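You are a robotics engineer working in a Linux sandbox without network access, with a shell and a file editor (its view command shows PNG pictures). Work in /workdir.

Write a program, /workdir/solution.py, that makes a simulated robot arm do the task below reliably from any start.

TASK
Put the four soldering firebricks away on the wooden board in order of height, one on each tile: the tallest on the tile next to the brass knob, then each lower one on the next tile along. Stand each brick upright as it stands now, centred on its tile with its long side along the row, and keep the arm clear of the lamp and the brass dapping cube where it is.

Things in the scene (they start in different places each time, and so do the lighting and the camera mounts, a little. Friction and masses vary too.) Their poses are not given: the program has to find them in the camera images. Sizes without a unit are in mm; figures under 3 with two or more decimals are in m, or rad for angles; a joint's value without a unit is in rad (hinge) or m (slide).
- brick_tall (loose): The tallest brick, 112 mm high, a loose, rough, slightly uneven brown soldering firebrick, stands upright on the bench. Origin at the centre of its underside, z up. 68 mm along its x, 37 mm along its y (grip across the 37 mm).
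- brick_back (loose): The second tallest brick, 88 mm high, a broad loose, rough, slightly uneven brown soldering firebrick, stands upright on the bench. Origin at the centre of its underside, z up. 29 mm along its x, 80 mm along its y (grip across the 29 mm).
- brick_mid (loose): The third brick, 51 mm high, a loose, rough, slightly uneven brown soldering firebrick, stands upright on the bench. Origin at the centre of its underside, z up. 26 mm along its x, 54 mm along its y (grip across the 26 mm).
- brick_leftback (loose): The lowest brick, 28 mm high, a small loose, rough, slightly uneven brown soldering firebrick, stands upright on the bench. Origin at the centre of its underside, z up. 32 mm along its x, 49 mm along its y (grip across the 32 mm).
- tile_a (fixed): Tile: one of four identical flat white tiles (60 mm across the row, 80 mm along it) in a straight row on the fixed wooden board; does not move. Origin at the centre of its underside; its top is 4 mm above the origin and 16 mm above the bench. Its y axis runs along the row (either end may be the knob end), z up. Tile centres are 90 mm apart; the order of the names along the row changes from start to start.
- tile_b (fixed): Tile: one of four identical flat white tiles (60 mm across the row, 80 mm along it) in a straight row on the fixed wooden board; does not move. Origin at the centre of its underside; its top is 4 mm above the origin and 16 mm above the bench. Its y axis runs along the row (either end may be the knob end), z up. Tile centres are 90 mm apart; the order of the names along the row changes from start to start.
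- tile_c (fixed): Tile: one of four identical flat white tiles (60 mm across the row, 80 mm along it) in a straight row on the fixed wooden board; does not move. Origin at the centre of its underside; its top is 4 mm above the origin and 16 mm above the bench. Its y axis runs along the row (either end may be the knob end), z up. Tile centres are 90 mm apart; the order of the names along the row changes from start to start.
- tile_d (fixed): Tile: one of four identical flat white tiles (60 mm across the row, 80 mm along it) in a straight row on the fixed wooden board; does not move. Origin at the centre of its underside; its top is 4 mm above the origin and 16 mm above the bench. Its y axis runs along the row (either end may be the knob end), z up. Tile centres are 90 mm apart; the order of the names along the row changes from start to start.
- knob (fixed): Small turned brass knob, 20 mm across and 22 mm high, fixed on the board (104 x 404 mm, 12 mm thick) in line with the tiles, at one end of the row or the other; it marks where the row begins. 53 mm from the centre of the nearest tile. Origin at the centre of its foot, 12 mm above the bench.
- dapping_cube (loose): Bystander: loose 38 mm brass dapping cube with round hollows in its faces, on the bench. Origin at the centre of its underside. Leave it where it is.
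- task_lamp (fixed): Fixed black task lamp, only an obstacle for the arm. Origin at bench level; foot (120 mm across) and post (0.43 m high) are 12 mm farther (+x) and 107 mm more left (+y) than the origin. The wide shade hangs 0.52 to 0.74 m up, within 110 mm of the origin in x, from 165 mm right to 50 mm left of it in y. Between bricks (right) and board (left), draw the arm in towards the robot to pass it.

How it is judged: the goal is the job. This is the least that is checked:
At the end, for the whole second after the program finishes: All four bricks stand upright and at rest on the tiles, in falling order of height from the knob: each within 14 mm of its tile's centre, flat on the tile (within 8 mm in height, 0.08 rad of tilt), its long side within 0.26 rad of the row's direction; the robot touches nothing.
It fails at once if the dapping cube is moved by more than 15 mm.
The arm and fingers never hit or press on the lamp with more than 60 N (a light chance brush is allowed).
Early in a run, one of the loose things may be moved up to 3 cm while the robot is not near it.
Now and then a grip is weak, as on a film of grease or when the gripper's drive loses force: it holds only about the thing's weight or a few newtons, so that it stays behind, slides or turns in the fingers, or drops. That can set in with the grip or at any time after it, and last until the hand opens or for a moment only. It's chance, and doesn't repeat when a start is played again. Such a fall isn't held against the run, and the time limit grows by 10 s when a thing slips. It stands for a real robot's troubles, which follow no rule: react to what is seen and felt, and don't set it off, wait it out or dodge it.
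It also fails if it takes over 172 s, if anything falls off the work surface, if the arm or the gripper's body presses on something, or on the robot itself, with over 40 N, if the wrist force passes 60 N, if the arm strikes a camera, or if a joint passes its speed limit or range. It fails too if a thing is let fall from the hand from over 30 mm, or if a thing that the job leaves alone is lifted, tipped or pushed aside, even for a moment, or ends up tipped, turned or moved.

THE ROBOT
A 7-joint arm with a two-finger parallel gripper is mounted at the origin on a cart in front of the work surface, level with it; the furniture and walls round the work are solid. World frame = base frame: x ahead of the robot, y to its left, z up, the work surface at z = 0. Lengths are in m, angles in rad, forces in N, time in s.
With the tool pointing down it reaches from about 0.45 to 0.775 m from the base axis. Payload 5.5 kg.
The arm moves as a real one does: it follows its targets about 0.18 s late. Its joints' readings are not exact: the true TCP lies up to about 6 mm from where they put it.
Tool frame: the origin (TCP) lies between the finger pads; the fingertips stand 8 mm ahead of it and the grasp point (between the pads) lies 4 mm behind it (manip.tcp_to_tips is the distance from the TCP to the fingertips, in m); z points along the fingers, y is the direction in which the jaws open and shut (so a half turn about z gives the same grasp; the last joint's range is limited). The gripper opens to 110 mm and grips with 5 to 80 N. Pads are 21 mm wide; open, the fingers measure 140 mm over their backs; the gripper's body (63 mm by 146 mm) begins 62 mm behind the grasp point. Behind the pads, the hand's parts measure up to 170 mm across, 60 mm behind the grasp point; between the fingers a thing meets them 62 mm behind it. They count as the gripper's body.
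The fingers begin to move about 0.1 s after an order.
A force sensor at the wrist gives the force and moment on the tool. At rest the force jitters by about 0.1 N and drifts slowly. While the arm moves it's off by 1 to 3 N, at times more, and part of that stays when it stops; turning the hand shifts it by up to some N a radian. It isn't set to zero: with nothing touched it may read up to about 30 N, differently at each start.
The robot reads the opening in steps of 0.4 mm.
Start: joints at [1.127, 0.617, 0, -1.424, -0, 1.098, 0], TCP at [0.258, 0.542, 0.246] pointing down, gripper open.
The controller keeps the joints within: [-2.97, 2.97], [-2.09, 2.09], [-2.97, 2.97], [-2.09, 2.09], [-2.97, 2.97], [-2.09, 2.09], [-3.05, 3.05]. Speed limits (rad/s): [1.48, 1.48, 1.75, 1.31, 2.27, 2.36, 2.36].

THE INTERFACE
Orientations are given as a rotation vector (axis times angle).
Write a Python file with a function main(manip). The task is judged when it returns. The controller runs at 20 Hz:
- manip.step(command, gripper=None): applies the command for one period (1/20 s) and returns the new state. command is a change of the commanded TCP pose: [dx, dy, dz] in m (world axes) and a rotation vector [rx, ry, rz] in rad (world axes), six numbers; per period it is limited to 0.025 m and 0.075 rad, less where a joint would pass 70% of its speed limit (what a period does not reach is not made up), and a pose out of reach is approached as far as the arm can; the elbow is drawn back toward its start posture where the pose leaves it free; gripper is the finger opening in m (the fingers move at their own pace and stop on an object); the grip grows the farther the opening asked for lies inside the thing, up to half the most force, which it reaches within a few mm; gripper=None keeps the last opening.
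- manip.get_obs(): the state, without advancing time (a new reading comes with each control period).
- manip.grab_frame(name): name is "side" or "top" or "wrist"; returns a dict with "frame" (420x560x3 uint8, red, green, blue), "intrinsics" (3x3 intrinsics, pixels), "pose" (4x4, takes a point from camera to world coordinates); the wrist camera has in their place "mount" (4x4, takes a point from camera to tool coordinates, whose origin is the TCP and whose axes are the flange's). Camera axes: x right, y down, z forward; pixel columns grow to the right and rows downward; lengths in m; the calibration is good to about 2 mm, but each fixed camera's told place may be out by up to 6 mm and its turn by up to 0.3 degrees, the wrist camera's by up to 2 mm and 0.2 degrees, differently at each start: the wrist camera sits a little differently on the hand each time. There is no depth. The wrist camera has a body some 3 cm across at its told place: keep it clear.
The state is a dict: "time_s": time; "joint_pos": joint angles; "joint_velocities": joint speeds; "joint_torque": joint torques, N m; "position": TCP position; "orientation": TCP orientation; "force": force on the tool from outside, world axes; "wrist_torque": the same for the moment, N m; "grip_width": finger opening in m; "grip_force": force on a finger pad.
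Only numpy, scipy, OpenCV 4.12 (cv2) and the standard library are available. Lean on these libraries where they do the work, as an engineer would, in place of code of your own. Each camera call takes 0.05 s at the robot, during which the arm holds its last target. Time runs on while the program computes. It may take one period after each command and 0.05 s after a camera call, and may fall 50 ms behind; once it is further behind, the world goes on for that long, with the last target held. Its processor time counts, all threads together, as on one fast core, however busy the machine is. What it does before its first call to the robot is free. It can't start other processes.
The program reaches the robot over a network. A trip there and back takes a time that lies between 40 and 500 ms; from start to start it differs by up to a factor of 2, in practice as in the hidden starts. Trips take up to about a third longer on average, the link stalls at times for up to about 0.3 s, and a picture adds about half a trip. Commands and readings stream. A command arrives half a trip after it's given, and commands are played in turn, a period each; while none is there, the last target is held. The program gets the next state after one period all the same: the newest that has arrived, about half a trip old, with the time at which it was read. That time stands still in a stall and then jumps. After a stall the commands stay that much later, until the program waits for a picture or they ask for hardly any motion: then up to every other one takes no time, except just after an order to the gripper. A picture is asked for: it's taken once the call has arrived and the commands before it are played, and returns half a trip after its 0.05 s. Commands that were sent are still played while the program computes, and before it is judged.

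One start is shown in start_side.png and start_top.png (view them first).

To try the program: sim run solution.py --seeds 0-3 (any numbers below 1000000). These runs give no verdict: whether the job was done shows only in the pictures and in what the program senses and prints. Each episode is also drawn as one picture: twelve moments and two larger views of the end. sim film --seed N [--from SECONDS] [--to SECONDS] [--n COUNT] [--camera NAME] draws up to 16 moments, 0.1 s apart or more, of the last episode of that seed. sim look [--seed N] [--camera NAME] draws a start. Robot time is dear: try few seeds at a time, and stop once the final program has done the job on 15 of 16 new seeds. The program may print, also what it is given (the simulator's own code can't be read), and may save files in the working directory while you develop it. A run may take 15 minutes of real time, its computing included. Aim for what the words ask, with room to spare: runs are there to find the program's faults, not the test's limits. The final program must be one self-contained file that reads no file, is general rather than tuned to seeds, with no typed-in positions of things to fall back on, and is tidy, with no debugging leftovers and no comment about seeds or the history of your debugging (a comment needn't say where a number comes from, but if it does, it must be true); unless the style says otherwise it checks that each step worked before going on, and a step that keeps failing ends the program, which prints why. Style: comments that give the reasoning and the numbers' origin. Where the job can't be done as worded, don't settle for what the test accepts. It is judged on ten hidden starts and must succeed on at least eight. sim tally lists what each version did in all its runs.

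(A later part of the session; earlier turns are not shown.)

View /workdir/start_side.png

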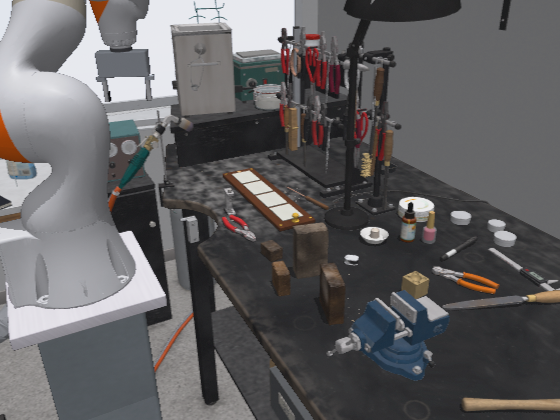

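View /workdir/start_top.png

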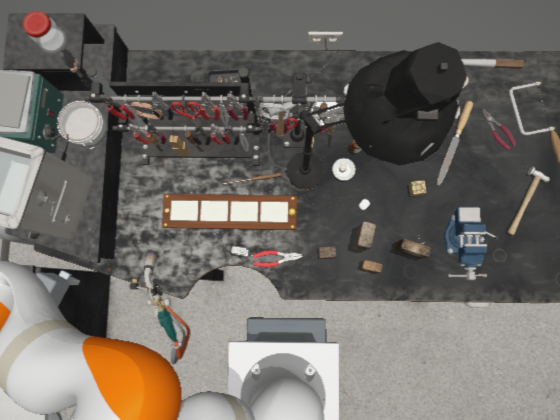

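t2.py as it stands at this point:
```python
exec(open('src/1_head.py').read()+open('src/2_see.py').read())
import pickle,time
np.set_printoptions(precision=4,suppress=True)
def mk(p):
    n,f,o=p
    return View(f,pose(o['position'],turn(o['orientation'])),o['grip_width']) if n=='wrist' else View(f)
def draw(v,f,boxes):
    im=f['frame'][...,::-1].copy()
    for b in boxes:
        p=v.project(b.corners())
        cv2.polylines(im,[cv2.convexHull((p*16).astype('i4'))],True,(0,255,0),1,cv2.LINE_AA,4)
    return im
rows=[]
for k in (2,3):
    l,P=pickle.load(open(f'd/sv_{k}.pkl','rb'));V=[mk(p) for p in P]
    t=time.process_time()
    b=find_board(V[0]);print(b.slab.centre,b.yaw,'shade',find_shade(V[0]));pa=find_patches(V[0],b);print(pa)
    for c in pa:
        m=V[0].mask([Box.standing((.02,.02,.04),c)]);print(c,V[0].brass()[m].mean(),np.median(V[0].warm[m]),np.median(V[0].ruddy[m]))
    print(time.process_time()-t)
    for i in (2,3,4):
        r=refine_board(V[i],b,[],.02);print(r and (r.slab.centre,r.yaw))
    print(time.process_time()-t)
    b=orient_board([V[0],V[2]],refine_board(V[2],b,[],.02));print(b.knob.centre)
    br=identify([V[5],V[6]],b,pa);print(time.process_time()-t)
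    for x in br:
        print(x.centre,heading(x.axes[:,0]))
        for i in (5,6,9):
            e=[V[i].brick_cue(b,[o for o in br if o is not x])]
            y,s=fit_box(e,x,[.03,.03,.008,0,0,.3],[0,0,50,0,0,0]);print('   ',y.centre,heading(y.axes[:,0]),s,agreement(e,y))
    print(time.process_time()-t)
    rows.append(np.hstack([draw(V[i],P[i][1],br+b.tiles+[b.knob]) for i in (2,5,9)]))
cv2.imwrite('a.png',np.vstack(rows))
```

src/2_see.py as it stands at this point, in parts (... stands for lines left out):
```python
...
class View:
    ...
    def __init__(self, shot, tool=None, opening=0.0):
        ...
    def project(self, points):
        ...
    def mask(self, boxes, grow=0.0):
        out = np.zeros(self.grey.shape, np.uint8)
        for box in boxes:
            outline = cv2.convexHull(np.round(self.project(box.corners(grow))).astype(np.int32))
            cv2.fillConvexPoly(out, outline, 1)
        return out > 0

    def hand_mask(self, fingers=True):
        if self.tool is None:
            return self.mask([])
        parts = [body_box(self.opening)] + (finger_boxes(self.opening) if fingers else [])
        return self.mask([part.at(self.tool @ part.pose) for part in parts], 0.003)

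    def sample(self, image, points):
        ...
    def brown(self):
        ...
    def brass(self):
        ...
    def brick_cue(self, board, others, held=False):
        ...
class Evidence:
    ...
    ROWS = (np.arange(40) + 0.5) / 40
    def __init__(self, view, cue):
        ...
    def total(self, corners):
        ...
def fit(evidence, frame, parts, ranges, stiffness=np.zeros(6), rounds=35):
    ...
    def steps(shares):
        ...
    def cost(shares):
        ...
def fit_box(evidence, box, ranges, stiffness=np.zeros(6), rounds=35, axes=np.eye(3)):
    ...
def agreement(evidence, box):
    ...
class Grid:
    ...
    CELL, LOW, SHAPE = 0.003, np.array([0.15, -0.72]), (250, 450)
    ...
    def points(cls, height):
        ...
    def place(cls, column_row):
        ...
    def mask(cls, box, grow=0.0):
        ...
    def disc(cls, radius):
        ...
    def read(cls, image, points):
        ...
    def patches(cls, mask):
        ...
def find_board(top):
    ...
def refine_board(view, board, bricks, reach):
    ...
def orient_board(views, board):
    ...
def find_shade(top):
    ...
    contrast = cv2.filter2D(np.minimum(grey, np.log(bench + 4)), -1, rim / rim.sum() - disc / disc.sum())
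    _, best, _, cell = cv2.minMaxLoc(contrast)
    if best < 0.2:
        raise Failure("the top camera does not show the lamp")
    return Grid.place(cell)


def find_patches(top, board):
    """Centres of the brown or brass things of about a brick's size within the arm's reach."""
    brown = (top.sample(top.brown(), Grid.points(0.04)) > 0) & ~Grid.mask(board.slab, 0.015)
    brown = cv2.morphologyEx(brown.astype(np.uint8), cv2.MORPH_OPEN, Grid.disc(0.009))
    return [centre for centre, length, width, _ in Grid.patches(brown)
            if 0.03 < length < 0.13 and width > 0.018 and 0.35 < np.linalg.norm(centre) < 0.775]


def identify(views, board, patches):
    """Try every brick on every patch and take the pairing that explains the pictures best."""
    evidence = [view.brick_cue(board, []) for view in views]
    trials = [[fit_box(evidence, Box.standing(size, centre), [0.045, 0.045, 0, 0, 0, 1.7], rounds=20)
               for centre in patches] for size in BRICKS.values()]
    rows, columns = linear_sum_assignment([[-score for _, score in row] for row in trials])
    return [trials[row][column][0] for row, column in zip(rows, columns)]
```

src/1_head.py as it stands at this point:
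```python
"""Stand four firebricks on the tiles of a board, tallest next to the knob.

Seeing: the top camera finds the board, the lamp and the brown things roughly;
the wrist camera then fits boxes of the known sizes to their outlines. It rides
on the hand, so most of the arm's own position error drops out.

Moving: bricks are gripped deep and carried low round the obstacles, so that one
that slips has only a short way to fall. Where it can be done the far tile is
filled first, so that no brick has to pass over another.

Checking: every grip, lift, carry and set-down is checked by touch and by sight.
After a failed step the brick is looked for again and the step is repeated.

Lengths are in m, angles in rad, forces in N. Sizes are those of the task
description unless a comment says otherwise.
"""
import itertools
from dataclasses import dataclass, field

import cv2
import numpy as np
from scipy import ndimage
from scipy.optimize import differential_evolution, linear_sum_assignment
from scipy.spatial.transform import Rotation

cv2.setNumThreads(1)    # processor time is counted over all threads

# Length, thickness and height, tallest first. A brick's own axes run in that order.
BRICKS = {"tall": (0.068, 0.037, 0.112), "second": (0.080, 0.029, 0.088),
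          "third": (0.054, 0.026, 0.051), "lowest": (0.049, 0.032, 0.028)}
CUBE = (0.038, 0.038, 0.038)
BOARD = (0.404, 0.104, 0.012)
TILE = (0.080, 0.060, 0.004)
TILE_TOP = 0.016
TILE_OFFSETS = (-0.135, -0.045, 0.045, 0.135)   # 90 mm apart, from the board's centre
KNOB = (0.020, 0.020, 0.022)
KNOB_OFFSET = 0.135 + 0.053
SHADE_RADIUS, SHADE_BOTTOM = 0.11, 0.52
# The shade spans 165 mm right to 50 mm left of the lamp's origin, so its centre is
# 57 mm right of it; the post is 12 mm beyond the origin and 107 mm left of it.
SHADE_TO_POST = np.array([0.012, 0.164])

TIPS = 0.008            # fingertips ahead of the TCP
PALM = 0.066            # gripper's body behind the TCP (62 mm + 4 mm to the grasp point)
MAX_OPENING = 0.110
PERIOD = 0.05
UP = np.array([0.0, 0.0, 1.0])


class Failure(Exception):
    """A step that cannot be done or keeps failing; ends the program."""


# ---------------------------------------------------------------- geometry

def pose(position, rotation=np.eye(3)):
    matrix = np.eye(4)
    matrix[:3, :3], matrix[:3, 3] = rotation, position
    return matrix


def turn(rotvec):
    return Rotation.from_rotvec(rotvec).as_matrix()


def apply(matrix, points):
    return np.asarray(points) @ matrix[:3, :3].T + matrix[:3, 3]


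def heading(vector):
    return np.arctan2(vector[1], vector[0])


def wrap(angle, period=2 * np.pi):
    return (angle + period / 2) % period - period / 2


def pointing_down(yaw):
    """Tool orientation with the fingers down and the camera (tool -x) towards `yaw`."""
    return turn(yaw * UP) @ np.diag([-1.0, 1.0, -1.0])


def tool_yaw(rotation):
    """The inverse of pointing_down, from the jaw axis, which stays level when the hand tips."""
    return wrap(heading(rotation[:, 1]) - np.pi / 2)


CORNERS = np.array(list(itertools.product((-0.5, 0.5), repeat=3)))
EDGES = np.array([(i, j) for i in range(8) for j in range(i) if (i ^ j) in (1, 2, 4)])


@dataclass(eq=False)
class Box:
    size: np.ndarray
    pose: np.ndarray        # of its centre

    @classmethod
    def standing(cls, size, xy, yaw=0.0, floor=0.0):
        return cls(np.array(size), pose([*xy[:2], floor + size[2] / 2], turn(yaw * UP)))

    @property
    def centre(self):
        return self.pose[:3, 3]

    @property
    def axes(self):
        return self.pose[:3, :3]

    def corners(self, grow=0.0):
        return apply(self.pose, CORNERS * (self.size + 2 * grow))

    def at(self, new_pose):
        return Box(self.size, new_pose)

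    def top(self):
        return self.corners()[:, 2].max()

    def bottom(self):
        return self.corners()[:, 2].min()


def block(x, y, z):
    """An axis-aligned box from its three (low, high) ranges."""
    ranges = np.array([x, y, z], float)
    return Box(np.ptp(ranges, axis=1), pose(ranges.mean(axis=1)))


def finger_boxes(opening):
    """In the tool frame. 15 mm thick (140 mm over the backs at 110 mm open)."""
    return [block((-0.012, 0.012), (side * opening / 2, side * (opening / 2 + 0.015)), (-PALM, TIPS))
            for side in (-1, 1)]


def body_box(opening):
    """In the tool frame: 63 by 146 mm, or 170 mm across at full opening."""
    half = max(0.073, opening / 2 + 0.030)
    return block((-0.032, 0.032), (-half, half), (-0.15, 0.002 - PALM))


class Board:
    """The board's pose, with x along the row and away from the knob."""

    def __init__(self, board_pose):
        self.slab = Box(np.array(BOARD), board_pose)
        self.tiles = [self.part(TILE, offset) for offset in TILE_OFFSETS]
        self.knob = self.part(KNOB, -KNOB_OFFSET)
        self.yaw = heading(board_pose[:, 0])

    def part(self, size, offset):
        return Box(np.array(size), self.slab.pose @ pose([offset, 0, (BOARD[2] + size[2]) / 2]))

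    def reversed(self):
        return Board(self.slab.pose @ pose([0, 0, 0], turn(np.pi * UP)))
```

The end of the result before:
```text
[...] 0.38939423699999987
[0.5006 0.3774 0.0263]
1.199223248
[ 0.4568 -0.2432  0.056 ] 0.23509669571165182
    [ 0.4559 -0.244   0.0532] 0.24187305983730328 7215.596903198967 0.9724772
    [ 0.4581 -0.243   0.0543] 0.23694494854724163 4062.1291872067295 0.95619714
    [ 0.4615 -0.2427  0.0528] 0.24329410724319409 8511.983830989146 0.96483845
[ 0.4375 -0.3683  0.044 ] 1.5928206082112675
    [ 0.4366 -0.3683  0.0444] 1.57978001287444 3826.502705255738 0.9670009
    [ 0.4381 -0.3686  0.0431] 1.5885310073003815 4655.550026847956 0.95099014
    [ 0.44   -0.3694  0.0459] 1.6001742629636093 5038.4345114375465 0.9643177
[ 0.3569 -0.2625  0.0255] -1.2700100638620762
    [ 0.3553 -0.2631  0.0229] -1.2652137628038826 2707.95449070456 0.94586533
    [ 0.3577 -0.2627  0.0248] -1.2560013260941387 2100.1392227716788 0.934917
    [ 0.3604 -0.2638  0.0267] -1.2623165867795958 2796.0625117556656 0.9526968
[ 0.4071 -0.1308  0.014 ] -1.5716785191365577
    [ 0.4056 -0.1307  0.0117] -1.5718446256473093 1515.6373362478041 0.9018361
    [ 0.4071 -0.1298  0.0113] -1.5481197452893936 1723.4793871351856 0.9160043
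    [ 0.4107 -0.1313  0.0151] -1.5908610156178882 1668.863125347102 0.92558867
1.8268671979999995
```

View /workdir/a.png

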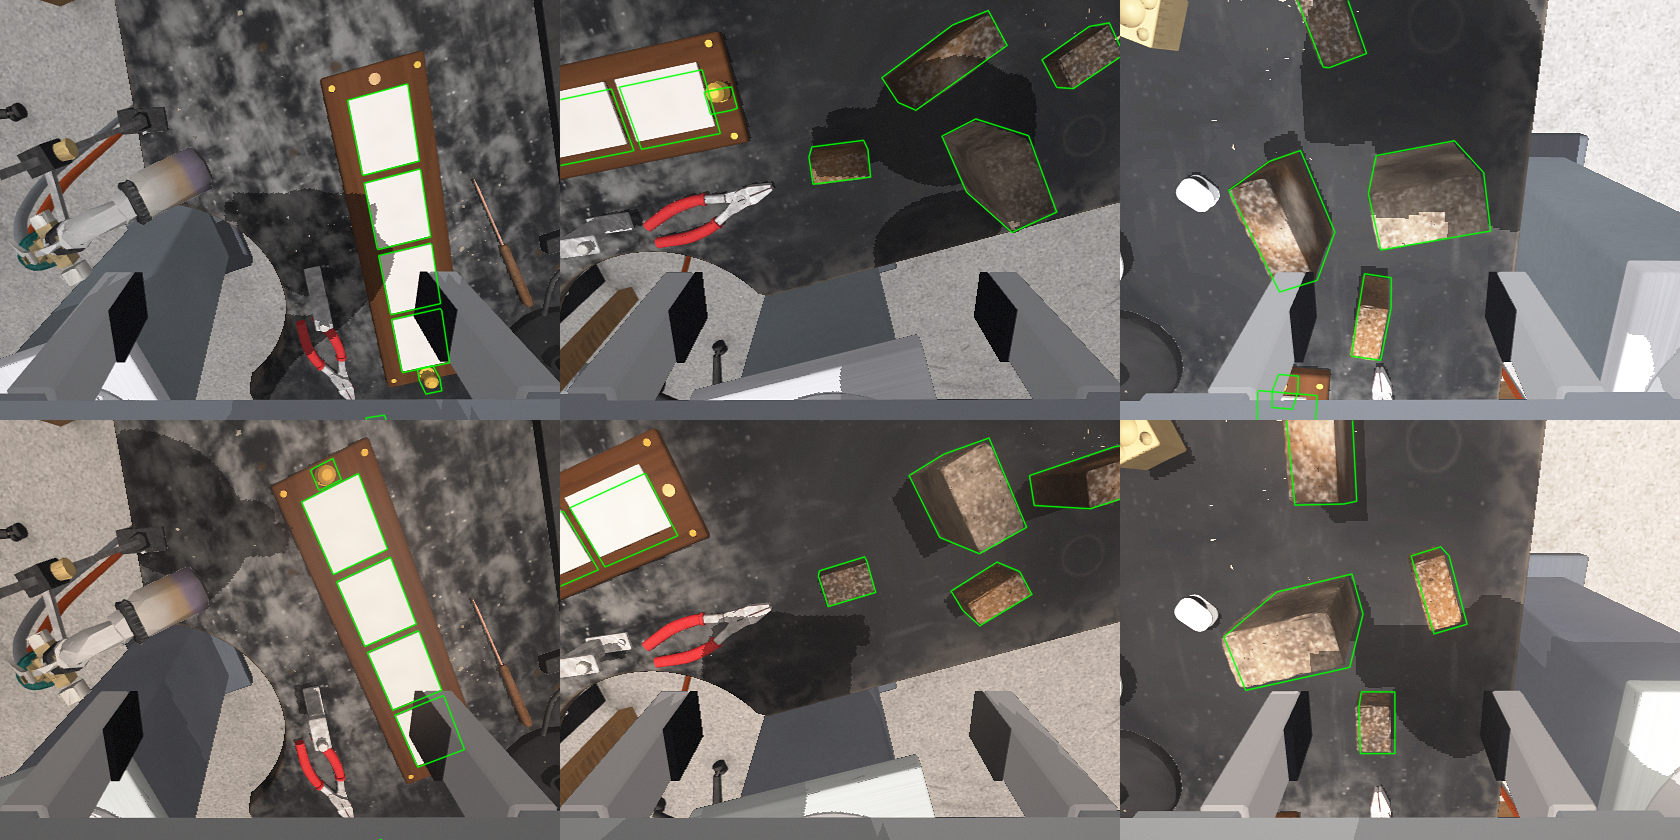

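```bash
cd /workdir; python3 - <<'E'
s=open('src/2_see.py').read()
a=s.index('def find_patches');b=s.index('def identify')
s=s[:a]+'''def find_loose_things(top, board):
    """Rough centres of the brown, brick-sized things within the arm's reach, and the cube.

    From this far the palest brick is only about 0.2 warmer than the bench.
    """
    points = Grid.points(0.04)
    warm = (top.sample(top.warm, points) > 0.12) & ~Grid.mask(board.slab, 0.012)
    warm = cv2.morphologyEx(warm.astype(np.uint8), cv2.MORPH_OPEN, Grid.disc(0.009))
    bricks, cube = [], None
    for centre, length, width, yaw in Grid.patches(warm):
        if 0.03 < length < 0.20 and width > 0.018 and 0.35 < np.linalg.norm(centre) < 0.775:
            core = top.mask([Box.standing((0.02, 0.02, 0.04), centre)])
            if length < 0.07 and top.ruddy[core].mean() < 0.37 * top.warm[core].mean():
                cube = Box.standing(CUBE, centre, yaw)
            elif length < 0.11:
                bricks.append(centre)
            else:       # two bricks whose outlines have run together
                bricks += [centre + s * length * np.array([np.cos(yaw), np.sin(yaw)]) for s in (-0.28, 0.28)]
    if len(bricks) < len(BRICKS) or cube is None:
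        raise Failure("the top camera does not show four bricks and the cube")
    return bricks, cube


def find_clutter(top, known):
    """Maps of the vice (the blue thing) and of all that is not bare, dark bench."""
    points = Grid.points(0.02)
    warm, grey = top.sample(top.warm, points), top.sample(top.grey, points)
    vice = cv2.morphologyEx((warm < -0.35).astype(np.uint8), cv2.MORPH_OPEN, Grid.disc(0.006))
    vice = cv2.morphologyEx(vice, cv2.MORPH_CLOSE, Grid.disc(0.04)) > 0
    around = np.any([Grid.mask(box, 0.03) for box in known], axis=0)
    bench = np.nanmedian(grey[around & (np.abs(warm) < 0.1)])
    clutter = ~((grey < 1.7 * bench) & (np.abs(warm) < 0.3))
    clutter = cv2.morphologyEx(clutter.astype(np.uint8), cv2.MORPH_OPEN, Grid.disc(0.003)) > 0
    return vice, clutter & ~around


'''+s[b:]
open('src/2_see.py','w').write(s)
E
cat > src/3_move.py <<'E'
# ---------------------------------------------------------------- moving

# The arm's shoulder and wrist, worked out from its joint readings and TCP positions.
SHOULDER = np.array([0.0, 0.0, 0.36])
WRIST = np.array([0.0, 0.0, -0.276])        # in the tool frame
FOLDED = 0.420      # least shoulder-to-wrist distance; the elbow's limit is at 0.412
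WRIST_RADIUS = 0.10     # about 0.075 in the top picture, plus a margin


def reachable(tool):
    """Lean the hand about the TCP, by a few degrees at most, where the elbow cannot fold enough."""
    short = FOLDED - np.linalg.norm(apply(tool, WRIST) - SHOULDER)
    if short <= 0:
        return tool
    axis = np.cross(UP, tool[:3, 3])
    return pose(tool[:3, 3], turn(axis / np.linalg.norm(axis) * short / -WRIST[2]) @ tool[:3, :3])


def raised(tool, height):
    return pose(tool[:3, 3] + height * UP, tool[:3, :3])


def surface_points(box, spacing=0.012):
    ticks = [np.linspace(-0.5, 0.5, int(np.ceil(side / spacing)) + 1) for side in box.size]
    points = np.array(list(itertools.product(*ticks)))
    return apply(box.pose, points[np.abs(points).max(axis=1) == 0.5] * box.size)


def underside(box, down):
    """Of a box's surface points, those on the face that looks most nearly along `down`."""
    normal = box.axes[:, np.argmax(np.abs(down @ box.axes))]
    points = surface_points(box)
    depth = points @ normal * np.sign(normal @ down)
    return points[depth > depth.max() - 1e-6]


class Arm:
    def __init__(self, manip):
        self.manip = manip
        self.state = manip.get_obs()
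        self.target = self.tool()
        self.opening = MAX_OPENING
        self.camera = Box(np.full(3, 0.034), manip.grab_frame("wrist")["mount"])

    def tool(self):
        return pose(self.state["position"], turn(self.state["orientation"]))

    def parts(self, opening):
        """Fingers, body, camera and wrist, in the tool frame."""
        wrist = block((-0.075, 0.075), (-0.075, 0.075), (WRIST[2] - 0.07, -0.19))
        return finger_boxes(opening) + [body_box(opening), self.camera, wrist]

    def send(self, target):
        spin = Rotation.from_matrix(target[:3, :3] @ self.target[:3, :3].T).as_rotvec()
        self.state = self.manip.step(np.r_[target[:3, 3] - self.target[:3, 3], spin], self.opening)
        self.target = target

    def hold(self, seconds):
        for _ in range(round(seconds / PERIOD)):
            self.send(self.target)

    def mean_force(self, seconds=0.2):
        readings = []
        for _ in range(round(seconds / PERIOD)):
            self.send(self.target)
            readings.append(self.state["force"])
        return np.mean(readings, axis=0)

    def settle(self, alarm=None):
        """Wait for the arm, which runs 0.18 s and a network trip behind, to arrive."""
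        start, still = self.state["time_s"], 0
        for _ in range(60):
            self.send(self.target)
            if alarm and alarm(self.state):
                return False
            slow = np.abs(self.state["joint_velocities"]).max() < 0.015
            still = still + 1 if slow else 0
            if slow and np.linalg.norm(self.state["position"] - self.target[:3, 3]) < 0.001:
                return True
            if still > 8 and self.state["time_s"] > start + 1.2:
                break
        self.target = self.tool()       # the controller drops what it could not reach
        return True

    def follow(self, path, speed=0.25, spin=1.0, alarm=None):
        """Go through the poses of `path`. Stops and returns False if `alarm(state)` is true."""
        path = np.array([self.target] + [reachable(tool) for tool in path])
        points, turns = path[:, :3, 3], Rotation.from_matrix(path[:, :3, :3])
        legs = np.hypot(np.linalg.norm(np.diff(points, axis=0), axis=1) / speed,
                        (turns[1:] * turns[:-1].inv()).magnitude() / spin)
        times = np.r_[0, np.cumsum(legs + 1e-6)]
        ticks = np.arange(-3, times[-1] / PERIOD + 4) * PERIOD

        def eased(values):      # averaging over 0.35 s limits the acceleration
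            return ndimage.uniform_filter1d(np.interp(ticks, times, values), 7, mode="nearest")

        track = np.column_stack([eased(column) for column in points.T])
        attitudes = Slerp(times, turns)(eased(times).clip(0, times[-1])).as_matrix()
        for point, attitude in zip(track, attitudes):
            self.send(pose(point, attitude))
            if alarm and alarm(self.state):
                return False
        return self.settle(alarm)

    def move(self, path, speed=0.25, limit=15.0):
        """Follow `path`; on meeting more than `limit`, draw back and return False."""
        resting = self.state["force"].copy()
        trail = [self.tool()]

        def bumped(state):
            trail.append(self.tool())
            return np.linalg.norm(state["force"] - resting) > limit

        if self.follow(path, speed, alarm=bumped):
            return True
        self.follow([trail[max(len(trail) - 6, 0)]], 0.3)
        return False

    def touch_down(self, depth):
        """Sink by at most `depth` until something bears the load. True if it does.

        At 12 mm/s the arm's lag and the network's add some 4 mm after the touch,
        which are taken back at once.
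        """
        resting = self.mean_force()[2]
        for _ in range(int(depth / (0.012 * PERIOD)) + 6):
            self.send(raised(self.target, -0.012 * PERIOD))
            if self.state["force"][2] - resting > 3.0:
                self.send(raised(self.target, self.state["position"][2] - self.target[2, 3]))
                self.hold(0.25)
                return True
        self.settle()
        return False

    def grip(self, opening):
        """Order an opening, wait until the fingers have stopped, and return their width."""
        self.opening = float(np.clip(opening, 0, MAX_OPENING))
        start, history = self.state["time_s"], []
        for _ in range(80):
            self.send(self.target)
            now, width = self.state["time_s"], self.state["grip_width"]
            history.append((now, width))
            recent = [w for t, w in history if t > now - 0.22]
            if abs(width - self.opening) < 0.0015 or (now > start + 0.6 and np.ptp(recent) < 0.0005):
                break
        return self.state["grip_width"]

    def look(self):
        shot = self.manip.grab_frame("wrist")
        self.send(self.target)
        return View(shot, self.tool(), self.state["grip_width"])


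class Scene:
    """Where things are, and paths between them."""
    CLEARANCE = 0.014       # under what is carried; the TCP's height is good to 6 mm
    CLUTTER_HEIGHT = 0.09   # one picture gives no heights; the clamp by the board is 0.08
    VICE_HEIGHT = 0.11      # its jaws are at about 0.09, by triangulation

    def __init__(self, top):
        self.board = find_board(top)
        self.shade = find_shade(top)
        self.patches, self.cube = find_loose_things(top, self.board)
        spots = [Box.standing((0.05, 0.05, 0.05), centre) for centre in self.patches]
        self.vice, self.clutter = find_clutter(top, spots + [self.cube])
        self.clutter &= ~Grid.mask(self.board.slab, 0.015)
        self.bricks = {}

    def others(self, name):
        return [box for other, box in self.bricks.items() if other != name] + [self.cube]

    def heights(self, name, margin, clutter=False):
        """Height of everything but the brick `name`, widened by `margin`."""
        post = self.shade + SHADE_TO_POST
        # The lamp is known to about 10 mm only, and the cube may be shifted by 30 mm unseen.
        boxes = self.others(name) + self.board.tiles + [
            self.board.slab, self.board.knob, Box(self.cube.size + [0.06, 0.06, 0], self.cube.pose),
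            Box.standing((0.13, 0.13, 0.035), post), Box.standing((0.05, 0.05, 0.75), post)]
        heights = np.maximum(self.VICE_HEIGHT * self.vice, self.CLUTTER_HEIGHT * clutter * self.clutter)
        for box in boxes:
            heights = np.maximum(heights, box.top() * Grid.mask(box))
        return cv2.dilate(heights.astype(np.float32), Grid.disc(margin))

    def ceiling(self, xy):
        """The highest the TCP may go, hand down, for the wrist to stay clear of the shade."""
        gap = np.maximum(np.linalg.norm(xy - self.shade, axis=-1) - SHADE_RADIUS, 0)
        below = np.sqrt(np.maximum(WRIST_RADIUS ** 2 - gap ** 2, 0))
        return np.where(gap < WRIST_RADIUS, SHADE_BOTTOM + WRIST[2] - below, 0.4)

    def floor(self, xy):
        on_board = Grid.read(Grid.mask(self.board.slab), np.asarray(xy))
        return TILE_TOP if on_board else 0.0

    def plan(self, start, goal, parts, name=None, load=None):
        """A path from `start` to `goal`, or to just above it if there is a `load`.

        The ground track is a Bezier curve, along which the hand turns about the vertical;
        the height is the least that clears everything. The search prices length, height
        and, with a load, motion across the jaws, which would tip over a brick that slips.
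        """
        share = np.linspace(0, 1, 64)
        blend = np.column_stack([(1 - share) ** 3, 3 * share * (1 - share) ** 2,
                                 3 * share ** 2 * (1 - share), share ** 3])
        ends = np.array([start[:3, 3], goal[:3, 3]])
        first, last = (unwound_yaw(tool) for tool in (start, goal))
        level = [turn(-yaw * UP) @ tool[:3, :3] for yaw, tool in ((first, start), (last, goal))]
        down = -level[0][2]
        groups = [(self.heights(name, 0.012), parts)]
        if load is not None:
            groups = [(groups[0][0], parts[2:]), (self.heights(name, 0.012, True), parts[:2] + [load])]
        groups = [(heights, (np.vstack([underside(box, down) for box in boxes]) @ level[0].T).astype(np.float32))
                  for heights, boxes in groups]
        lowest = np.interp(share, (0, 1), ends[:, 2] + (self.CLEARANCE if load is not None else 0))

        def trace(knobs):
            controls = np.repeat(np.linspace(ends[0, :2], ends[1, :2], 4)[None], knobs.shape[1], axis=0)
            controls[:, 1:3] += 0.25 * knobs[:4].T.reshape(-1, 2, 2)
            xy = blend @ controls
            begin, span = 0.3 * np.abs(knobs[4])[:, None], 0.7 - 0.5 * np.abs(knobs[5])[:, None]
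            yaw = first + (last - first) * np.clip((share - begin) / span, 0, 1)
            z = np.broadcast_to(lowest, yaw.shape)
            for heights, points in groups:
                flat = (np.exp(1j * yaw).astype(np.complex64)[..., None] * (points[:, 0] + 1j * points[:, 1])
                        + (xy @ [1, 1j]).astype(np.complex64)[..., None])
                under = Grid.read(heights, flat[..., None].view(np.float32))
                z = np.maximum(z, (under - points[:, 2]).max(axis=-1) + self.CLEARANCE)
            return xy, yaw, z

        def cost(knobs):
            xy, yaw, z = trace(knobs)
            step = np.gradient(xy, axis=1)
            lift = z - lowest
            price = (np.linalg.norm(step, axis=-1) * (1 + lift / 0.015)).sum(axis=1) + 5 * lift.max(axis=1)
            if load is not None:
                normal = yaw + heading(level[0] @ load.axes[:, 1])
                price += np.abs(step[..., 0] * np.cos(normal) + step[..., 1] * np.sin(normal)).sum(axis=1)
            cramped = np.maximum(FOLDED - 0.01 - np.linalg.norm(xy, axis=-1), 0)
            return price + 10 * (cramped + np.maximum(z - self.ceiling(xy), 0)).sum(axis=1)

        knobs = np.zeros((6, 1))
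        xy, yaw, z = trace(knobs)
        if load is not None or (z > self.ceiling(xy)).any():
            knobs = differential_evolution(cost, [(-1, 1)] * 6, x0=knobs[:, 0], popsize=6, maxiter=14, rng=0,
                                           polish=False, vectorized=True, updating="deferred").x[:, None]
        xy, yaw, z = (values[0] for values in trace(knobs))
        # Climb early and come down late, at 45 degrees, since the arm rounds off corners.
        run = np.r_[0, np.cumsum(np.linalg.norm(np.diff(xy, axis=0), axis=1))]
        z = (z - np.maximum(np.abs(run[:, None] - run) - 0.012, 0)).max(axis=1)
        if (z > self.ceiling(xy) + 0.015).any():
            raise Failure("there is no path clear of the lamp")
        tilts = Slerp([0, 1], Rotation.from_matrix(level))(share).as_matrix()
        path = [pose([*p, h], turn(a * UP) @ tilt) for p, h, a, tilt in zip(xy, z, yaw, tilts)]
        return path + [raised(goal, lowest[-1] - ends[1, 2])]


def unwound_yaw(tool):
    """The hand's yaw, counted so that turning between two poses never crosses the last joint's stop."""
    bearing = heading(tool[:3, 3])
    return bearing + wrap(tool_yaw(tool[:3, :3]) - bearing)


def wrist_twist(tool):
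    """About the last joint's angle, whose limit is 3.05."""
    return abs(unwound_yaw(tool) - heading(tool[:3, 3]))


E
sed -i 's/^from scipy.spatial.transform import Rotation$/from scipy.spatial.transform import Rotation, Slerp/; s/import dataclass, field/import dataclass/' src/1_head.py
cat > src/4_job.py <<'E'
# ---------------------------------------------------------------- the job

class Mishap(Exception):
    """A step that failed in a way that may be put right."""


@dataclass
class Grasp:
    tool: np.ndarray
    width: float        # of the brick between the pads
    opening: float      # of the fingers on the way down
    cost: float


class Job:
    TRIES = 5               # per brick
    OFF_CENTRE, OFF_LINE = 0.007, 0.12      # about half of what is allowed

    def __init__(self, manip):
        self.scene = Scene(View(manip.grab_frame("top")))
        self.arm = Arm(manip)
        self.held = None        # the brick in the hand, in the tool frame

    def say(self, text):
        print(f"{self.arm.state['time_s']:6.1f} s  {text}")

    def tile(self, name):
        return self.scene.board.tiles[list(BRICKS).index(name)]

    # ---- looking

    def go(self, goal, opening):
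        """Take the empty hand to `goal`."""
        widest = max(opening, self.arm.state["grip_width"])
        path = self.scene.plan(self.arm.target, goal, self.arm.parts(widest))
        self.arm.opening = opening
        if not self.arm.move(path, limit=20.0):
            raise Mishap("the hand met something on its way")

    def look_from(self, xy, yaw, height):
        height = min(height, self.scene.ceiling(np.asarray(xy)))
        self.go(pose([*xy, height], pointing_down(yaw)), MAX_OPENING)
        return self.arm.look()

    def view_board(self):
        """From 0.28 m up, with the camera over its middle, the whole board is in the picture."""
        return self.look_from(self.scene.board.slab.centre[:2] + [self.arm.camera.centre[0], 0], 0.0, 0.28)

    def view_bricks(self):
        """Two pictures of where the bricks began, 0.1 m apart so that heights show."""
        middle = np.mean(self.scene.patches, axis=0)
        return [self.look_from(middle + [-0.04, side], 0.0, 0.27) for side in (0.05, -0.05)]

    def update_board(self, view, bricks, reach):
        board = refine_board(view, self.scene.board, bricks, reach)
        if board is not None:
            self.scene.board = board
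        return board is not None

    def survey(self):
        scene = self.scene
        view = self.view_board()
        if not self.update_board(view, [], 0.025):
            raise Failure("the wrist camera does not show the tiles")
        scene.board = orient_board([view], scene.board)
        views = self.view_bricks()
        scene.bricks = dict(zip(BRICKS, identify(views, scene.board, scene.patches)))
        for name in BRICKS:
            if not self.update_brick(name, views):
                self.search(name)

    def evidence(self, name, views, held=False):
        return [view.brick_cue(self.scene.board, self.scene.others(name), held) for view in views]

    def update_brick(self, name, views):
        """Refit a resting brick near where it was; 40 mm covers its being moved by 30 mm."""
        evidence = self.evidence(name, views)
        brick, _ = fit_box(evidence, self.scene.bricks[name], [0.04, 0.04, 0, 0, 0, 0.6])
        match = agreement(evidence, brick)
        if match > 0.8:
            self.scene.bricks[name] = brick
        return match > 0.8

    def search(self, name):
        """Find a brick that is not where, or not as, it was thought to be."""
        scene = self.scene
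        last = scene.bricks.pop(name)

        def views():
            yield self.look_from(last.centre[:2], tool_yaw(self.arm.target[:3, :3]), 0.22)
            yield from self.view_bricks()
            yield self.view_board()

        for view in views():
            cue = np.nan_to_num(view.sample(self.evidence(name, [view])[0].cue, Grid.points(0.03)))
            _, best, _, cell = cv2.minMaxLoc(cv2.blur(cue, (9, 9)))
            if best < 0.25:
                continue
            spot = Grid.place(cell)
            # Two pictures from opposite sides show its height, and so which face it rests on.
            pair = [self.look_from(spot, yaw, 0.17) for yaw in (heading(spot) - 0.9, heading(spot) + 0.9)]
            evidence = self.evidence(name, pair)
            trials = [fit_box(evidence, resting(last.size, up, spot, scene.floor(spot)),
                              [0.06, 0.06, 0.008, 0, 0, 1.7], [0, 0, 50, 0, 0, 0]) for up in range(3)]
            brick, _ = max(trials, key=lambda trial: trial[1])
            if agreement(evidence, brick) > 0.7:
                scene.bricks[name] = brick
                return
        raise Failure(f"the {name} brick is nowhere to be seen")

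    # ---- choosing

    def grasps(self, name):
        """Grasps from above that leave the hand clear of everything else, best first."""
        brick = self.scene.bricks[name]
        heights = self.scene.heights(name, 0.006)
        up = np.argmax(np.abs(brick.axes[2]))
        # Just above the centre of mass, but with the gripper's body 16 mm over the brick.
        deep = max(brick.centre[2] + 0.004, brick.top() - PALM + 0.016)
        shallow = max(deep, brick.top() - 0.012)
        found = []
        for across, side, height, gap in itertools.product(range(3), (-1, 1), (deep, shallow), (0.030, 0.016)):
            if across == up:
                continue
            yaw = heading(side * brick.axes[:, across]) - np.pi / 2
            tool = pose([*brick.centre[:2], height], pointing_down(yaw))
            opening = min(brick.size[across] + gap, MAX_OPENING)
            points = apply(reachable(tool), np.vstack([surface_points(p) for p in self.arm.parts(opening)]))
            if wrist_twist(tool) < 2.5 and (points[:, 2] - Grid.read(heights, points)).min() > 0.003:
                cost = (40 * brick.size[across] + 30 * (height - deep) - 40 * gap + 0.2 * wrist_twist(tool)
                        + 0.2 * abs(unwound_yaw(tool) - unwound_yaw(self.arm.target)))
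                found.append(Grasp(tool, brick.size[across], opening, cost))
        return sorted(found, key=lambda grasp: grasp.cost)

    def next_brick(self, waiting):
        """The brick for the farthest free tile, or for the next one if a neighbour is in the way."""
        middle = np.mean(self.scene.patches, axis=0)
        for name in sorted(waiting, key=lambda n: -np.linalg.norm(self.tile(n).centre[:2] - middle)):
            if self.grasps(name):
                return name
        raise Failure("the hand has no room at any of the bricks")

    def tool_over_tile(self, name):
        """The hand's pose that stands the held brick on its tile, with the least turning."""
        tile = self.tile(name)
        options = [Box.standing(self.held.size, tile.centre, self.scene.board.yaw + flip, tile.top()).pose
                   @ np.linalg.inv(self.held.pose) for flip in (0, np.pi)]
        return min(options, key=lambda tool: abs(unwound_yaw(tool) - unwound_yaw(self.arm.target))
                   + 10 * max(wrist_twist(tool) - 2.3, 0))

    # ---- handling

    def hover(self, name, tool):
        """The pose above `tool` from which the wrist camera has the whole brick in sight."""
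        height = max(self.scene.bricks[name].top() + 0.04, 0.11)
        return raised(tool, min(height, self.scene.ceiling(tool[:2, 3]) + 0.01) - tool[2, 3])

    def pick(self, name):
        arm, scene = self.arm, self.scene
        for _ in range(3):
            grasps = self.grasps(name)
            if not grasps:
                raise Mishap("the hand has no room at the brick")
            grasp = grasps[0]
            self.go(self.hover(name, grasp.tool), max(grasp.opening, 0.075))
            view = arm.look()
            if not self.update_brick(name, [view]):
                raise Mishap("the brick is not where it was")
            for other in scene.bricks:
                if other != name and view.shows(scene.bricks[other]):
                    self.update_brick(other, [view])
            # Look again if the brick had moved much, or another grasp is now better.
            grasp = next(iter(self.grasps(name)), None)
            if (grasp and np.linalg.norm(grasp.tool[:2, 3] - arm.target[:2, 3]) < 0.015
                    and abs(unwound_yaw(grasp.tool) - unwound_yaw(arm.target)) < 0.3):
                break
        else:
            raise Mishap("the brick's place keeps changing")
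        arm.grip(grasp.opening)
        if not arm.move([self.hover(name, grasp.tool), grasp.tool], 0.08, limit=7.0):
            raise Mishap("the fingers met something on the way down")
        self.close_on(name, grasp.width)

    def close_on(self, name, width):
        """Ordering 12 mm less than the brick's width gives the full 40 N."""
        self.unloaded = self.arm.mean_force()
        found = self.arm.grip(width - 0.012)
        self.held = seated(self.scene.bricks[name], self.arm.tool())
        if abs(found - width) > 0.005:
            raise Mishap(f"the fingers closed to {1000 * found:.0f} mm instead of {1000 * width:.0f} mm")
        self.width = found

    def check_hold(self, name):
        """Look at the brick in the hand; return the picture and how far the brick has slid."""
        view = self.arm.look()
        if abs(self.arm.state["grip_width"] - self.width) > 0.004:
            raise Mishap("the brick has left the fingers")
        evidence = self.evidence(name, [view], held=True)
        before = self.held.at(view.tool @ self.held.pose)
        # Between flat pads it can only slide along them and swing about the jaw axis.
        brick, _ = fit_box(evidence, before, [0.03, 0.003, 0.04, 0, 0.5, 0], [2000, 20, 3000, 0, 3000, 0],
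                           axes=view.tool[:3, :3])
        self.scene.bricks[name] = brick
        if agreement(evidence, brick) < 0.7:
            raise Mishap("the brick is not seen between the fingers")
        self.held = brick.at(np.linalg.inv(view.tool) @ brick.pose)
        return view, np.linalg.norm(brick.corners() - before.corners(), axis=1).max()

    def carry(self, name, path):
        """Follow `path`, stopping if the fingers, the grip force or the wrist force tell of a slip."""
        arm = self.arm
        loaded = arm.state["force"].copy()

        def slipping(state):
            return (abs(state["grip_width"] - self.width) > 0.002 or state["grip_force"] < 15.0
                    or np.linalg.norm(state["force"] - loaded) > 6.0)

        if not arm.follow(path, 0.12, 0.8, slipping):
            arm.settle()
            self.scene.bricks[name] = self.held.at(arm.tool() @ self.held.pose)
            raise Mishap("the grip slackened or the brick met something")

    def let_go(self, name):
        """Open the fingers round a brick that rests on something, and draw the hand up."""
        arm = self.arm
        self.held = None
        arm.grip(arm.state["grip_width"] + 0.022)
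        arm.move([self.hover(name, arm.target)], 0.12)

    def put_on_tile(self, name):
        arm, scene = self.arm, self.scene
        self.carry(name, [raised(arm.target, scene.CLEARANCE)])
        if self.check_hold(name)[1] > 0.008:
            raise Mishap("the brick slid in the fingers on lifting")
        self.carry(name, scene.plan(arm.target, self.tool_over_tile(name), arm.parts(self.width), name, self.held))
        # Brick and tiles are now in one close picture, so the camera's errors cancel.
        view, slid = self.check_hold(name)
        if slid > 0.008:
            raise Mishap("the brick slid in the fingers on the way")
        self.update_board(view, list(scene.bricks.values()), 0.01)
        goal = self.tool_over_tile(name)
        goal[2, 3] = max(goal[2, 3] + 0.006, arm.target[2, 3] - 0.01)
        self.carry(name, [goal])
        if not arm.touch_down(0.025):
            raise Mishap("the brick did not meet the tile")
        scene.bricks[name] = Box.standing(self.held.size, (arm.tool() @ self.held.pose)[:2, 3],
                                          scene.board.yaw, self.tile(name).top())
        self.let_go(name)
        view = arm.look()
        self.update_board(view, list(scene.bricks.values()), 0.006)
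        if not self.update_brick(name, [view]):
            raise Mishap("the brick is not standing where it was put")

    def misplacement(self, name):
        brick = self.scene.bricks[name]
        return (np.linalg.norm(brick.centre[:2] - self.tile(name).centre[:2]),
                abs(wrap(heading(brick.axes[:, 0]) - self.scene.board.yaw, np.pi)))

    def in_place(self, name):
        offset, angle = self.misplacement(name)
        return offset < self.OFF_CENTRE and angle < self.OFF_LINE and self.scene.bricks[name].axes[2, 2] > 0.99

    def recover(self, name):
        """Set down what may still be in the hand, let go, and find the brick again."""
        arm, scene = self.arm, self.scene
        if self.held is not None:
            try:
                self.check_hold(name)
                brick = scene.bricks[name]
                gap = brick.bottom() - scene.floor(brick.centre)
                if gap > 0.003:
                    arm.touch_down(gap + 0.006)
            except Mishap:
                pass
        self.let_go(name)
        self.search(name)

    def run(self):
        self.survey()
        tries = dict.fromkeys(BRICKS, 0)
        while waiting := [name for name in BRICKS if not self.in_place(name)]:
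            name = self.next_brick(waiting)
            tries[name] += 1
            if tries[name] > self.TRIES:
                raise Failure(f"the {name} brick is not on its tile after {self.TRIES} tries")
            try:
                if self.scene.bricks[name].axes[2, 2] < 0.8:
                    raise Failure("toppled")
                self.pick(name)
                self.put_on_tile(name)
                offset, angle = self.misplacement(name)
                self.say(f"{name} brick set down {1000 * offset:.1f} mm off centre, {angle:.3f} rad off line")
            except Mishap as mishap:
                self.say(f"{name} brick: {mishap}")
                self.recover(name)
        self.say("all four bricks stand on their tiles")


def resting(size, up, xy, floor):
    """A box of `size` lying with its axis number `up` vertical."""
    return Box(np.array(size), pose([*xy, floor + size[up] / 2], np.roll(np.eye(3), up - 2, axis=1)))


def seated(brick, tool):
    """The brick in the tool frame once the pads have centred it and squared it up."""
    local = np.linalg.inv(tool) @ brick.pose
    normal = local[:3, np.argmax(np.abs(local[1, :3]))]
    square = Rotation.align_vectors([0, np.sign(normal[1]), 0], normal)[0].as_matrix()
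    return brick.at(pose(local[:3, 3] * [1, 0, 1], square @ local[:3, :3]))


def main(manip):
    try:
        Job(manip).run()
    except (Failure, Mishap) as reason:
        print(f"Stopped: {reason}.")
E
python3 - <<'E'
s=open('/workdir/src/2_see.py').read()
s=s.replace('''    def hand_mask(self''','''    def shows(self, box):
        """Whether all of `box` is in the picture, and little of it behind the hand."""
        pixels = self.project(box.corners())
        return ((pixels > 0).all() and (pixels < self.grey.shape[::-1]).all()
                and self.hand_mask()[self.mask([box])].mean() < 0.2)

    def hand_mask(self''')
open('/workdir/src/2_see.py','w').write(s)
E
cat > src/dbg.py <<'E'

# ======== recording harness
import pickle, os, time, traceback
np.set_printoptions(precision=4,suppress=True)
LOG=[];PICS=[];VERBOSE=True
_vi=View.__init__
def _v(self,shot,tool=None,opening=0.):
    _vi(self,shot,tool,opening);self.rec=dict(shot=shot,tool=tool,opening=opening,t=LOG[-1]['time_s'] if LOG else 0,boxes=[]);PICS.append(self.rec)
View.__init__=_v
_ag=agreement
def agreement(ev,box):
    r=_ag(ev,box)
    for e in ev:e.view.rec['boxes'].append((box.size,box.pose,r))
    return r
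_rb=refine_board
def refine_board(v,b,br,re):
    r=_rb(v,b,br,re)
    if VERBOSE:print('      board',None if r is None else (r.slab.centre,round(r.yaw,3)))
    if r:v.rec['boxes']+=[(t.size,t.pose,None) for t in r.tiles]
    return r
_ch=Job.check_hold
def _c(self,name):
    b=self.held;r=_ch(self,name)
    if VERBOSE:print('      hold %.1f'%self.arm.state['time_s'],name,'slid %.1f'%(r[1]*1e3),(self.held.centre-b.centre)*1e3,Rotation.from_matrix(self.held.axes@b.axes.T).as_rotvec()[1].round(3),'ag %.2f'%r[0].rec['boxes'][-1][2],'w %.1f'%(self.width*1e3),self.arm.state['force']-self.unloaded)
    return r
Job.check_hold=_c
class M:
    def __init__(s,m):s.m=m
    def __getattr__(s,a):return getattr(s.m,a)
    def step(s,c,g=None):
        o=s.m.step(c,g);LOG.append(dict(o,cmd=np.array(c),g=g));return o
_main=main
def main(m):
    try:_main(M(m))
    except Exception: traceback.print_exc(file=__import__('sys').stdout)
    finally:
        n='d/r_%d.pkl'%int(time.time()*100%1e8);print('saved',n);pickle.dump((LOG,PICS),open(n,'wb'))
E
cat > mk.sh <<'E'
cd /workdir; cat src/[1-9]*.py > solution.py; cat solution.py src/dbg.py $1 > dev.py
E
cat > show.py <<'E'
import sys,pickle
exec(open('/workdir/solution.py').read())
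L,P=pickle.load(open(sys.argv[1],'rb'))
t0=float(sys.argv[2]) if len(sys.argv)>2 else 0;t1=float(sys.argv[3]) if len(sys.argv)>3 else 999
ims=[]
for p in P:
    if not t0<=p['t']<=t1: continue
    v=View(p['shot'],p['tool'],p['opening']);im=p['shot']['frame'][...,::-1].copy()
    for s,T,r in p['boxes']:
        q=v.project(Box(s,T).corners());cv2.polylines(im,[cv2.convexHull((q*16).astype('i4'))],True,(0,255,0) if r else (255,128,0),1,cv2.LINE_AA,4)
        if r is not None:cv2.putText(im,'%.2f'%r,tuple(q.mean(0).astype(int).tolist()),0,.5,(0,255,255),1)
    cv2.putText(im,'%.1f'%p['t'],(5,20),0,.7,(0,0,255),2);ims.append(im)
c=4 if len(ims)>9 else 3
while len(ims)%c:ims.append(ims[0]*0)
im=np.vstack([np.hstack(ims[i:i+c]) for i in range(0,len(ims),c)])
k=min(1,2000/max(im.shape));cv2.imwrite('a.png',cv2.resize(im,None,fx=k,fy=k,interpolation=cv2.INTER_AREA))
E
sh mk.sh; cat > t3.py <<'E'
exec(open('solution.py').read())
import pickle,time
np.set_printoptions(precision=4,suppress=True)
exec(open('t2.py').read().split('rows=[]')[0].split('\n',1)[1])
ims=[]
for k in (2,3):
    l,P=pickle.load(open(f'd/sv_{k}.pkl','rb'));V=[mk(p) for p in P]
    class Mm:
        def grab_frame(s,n):return P[0][1] if n=='top' else P[2][1]
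        def get_obs(s):return l[-1]
    j=Job(Mm());s=j.scene
    s.board=orient_board([V[2]],refine_board(V[2],s.board,[],.02));s.bricks=dict(zip(BRICKS,identify([V[5],V[6]],s.board,s.patches)))
    im=cv2.applyColorMap((s.heights(None,.003,True)*1800).clip(0,255).astype('u1'),cv2.COLORMAP_TURBO)
    im=cv2.resize(im,None,fx=3,fy=3,interpolation=cv2.INTER_NEAREST)
    w=list(BRICKS)
    while w:
        t=time.process_time()
        n=j.next_brick(w);w.remove(n);g=j.grasps(n)[0];t1=time.process_time();j.arm.target=raised(g.tool,.014);j.held=seated(s.bricks[n],g.tool)
        goal=j.tool_over_tile(n);p=np.array(s.plan(j.arm.target,goal,j.arm.parts(g.width),n,j.held))
        print(n,g.width,g.opening,g.tool[:3,3],unwound_yaw(g.tool),unwound_yaw(goal),t1-t,time.process_time()-t1,((p[::4,2,3]-g.tool[2,3])*1e3).astype(int))
        cv2.polylines(im,[((p[:,:2,3]-Grid.LOW)/.001)[:,::-1].astype('i4')],False,(255,255,255),1)
        s.bricks[n]=j.held.at(goal@j.held.pose)
    ims.append(im[::-1,::-1])
cv2.imwrite('a.png',np.vstack(ims))
E
python3 t3.py
```

View /workdir/a.png

```text
lowest 0.032 0.062 [ 0.4368 -0.3673  0.018 ] -1.230306186830616 -1.6790992699031433 0.07805934500000022 0.5606427589999998 [ 29  51  75 100 101 101 104 104  74  30  50  50  32  32  32  32  32]
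third 0.026 0.055999999999999994 [ 0.4119 -0.1244  0.0295] -1.7439321869546336 -1.6790992699031433 0.07840451999999987 0.5696073909999999 [28 28 28 29 29 29 29 46 50 50 50 41 32 32 32 32 32]
second 0.029 0.059 [ 0.4728 -0.2296  0.076 ] -1.2426146710904638 -1.6790992699031435 0.06796428700000012 0.50008309 [28 28 28 28 29 29 29 29 30 30 32 32 36 32 32 32 32]
tall 0.037 0.067 [ 0.3704 -0.2559  0.062 ] 0.18617340662325077 1.4624933836866494 0.06989332499999978 0.5484057350000002 [28 28 28 28 29 29 29 29 30 31 50 50 50 50 50 50 32]
tall 0.037 0.067 [ 0.4569 -0.2431  0.062 ] 0.23166300462325284 1.6496471311148686 0.05125915399999936 0.4634029430000002 [28 28 28 29 29 29 30 30 33 33 33 33 33 33 33 33 33]
second 0.029 0.059 [ 0.4375 -0.3683  0.048 ] -1.5487720453785254 -1.4919455224749245 0.05358381899999998 0.3479031499999996 [28 28 28 29 29 29 30 30 30 31 31 31 33 33 33 33 33]
third 0.026 0.055999999999999994 [ 0.357  -0.2625  0.0295] -1.2694591708332346 -1.4919455224749243 0.0465972300000006 0.40113936099999936 [28 28 28 29 29 29 30 30 30 31 31 31 32 33 33 33 33]
lowest 0.032 0.062 [ 0.4071 -0.1308  0.018 ] -1.5717154484420934 -1.4919455224749245 0.05059554999999971 0.332501293 [28 28 29 29 29 30 30 30 30 31 31 33 33 33 33 33 33]
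```

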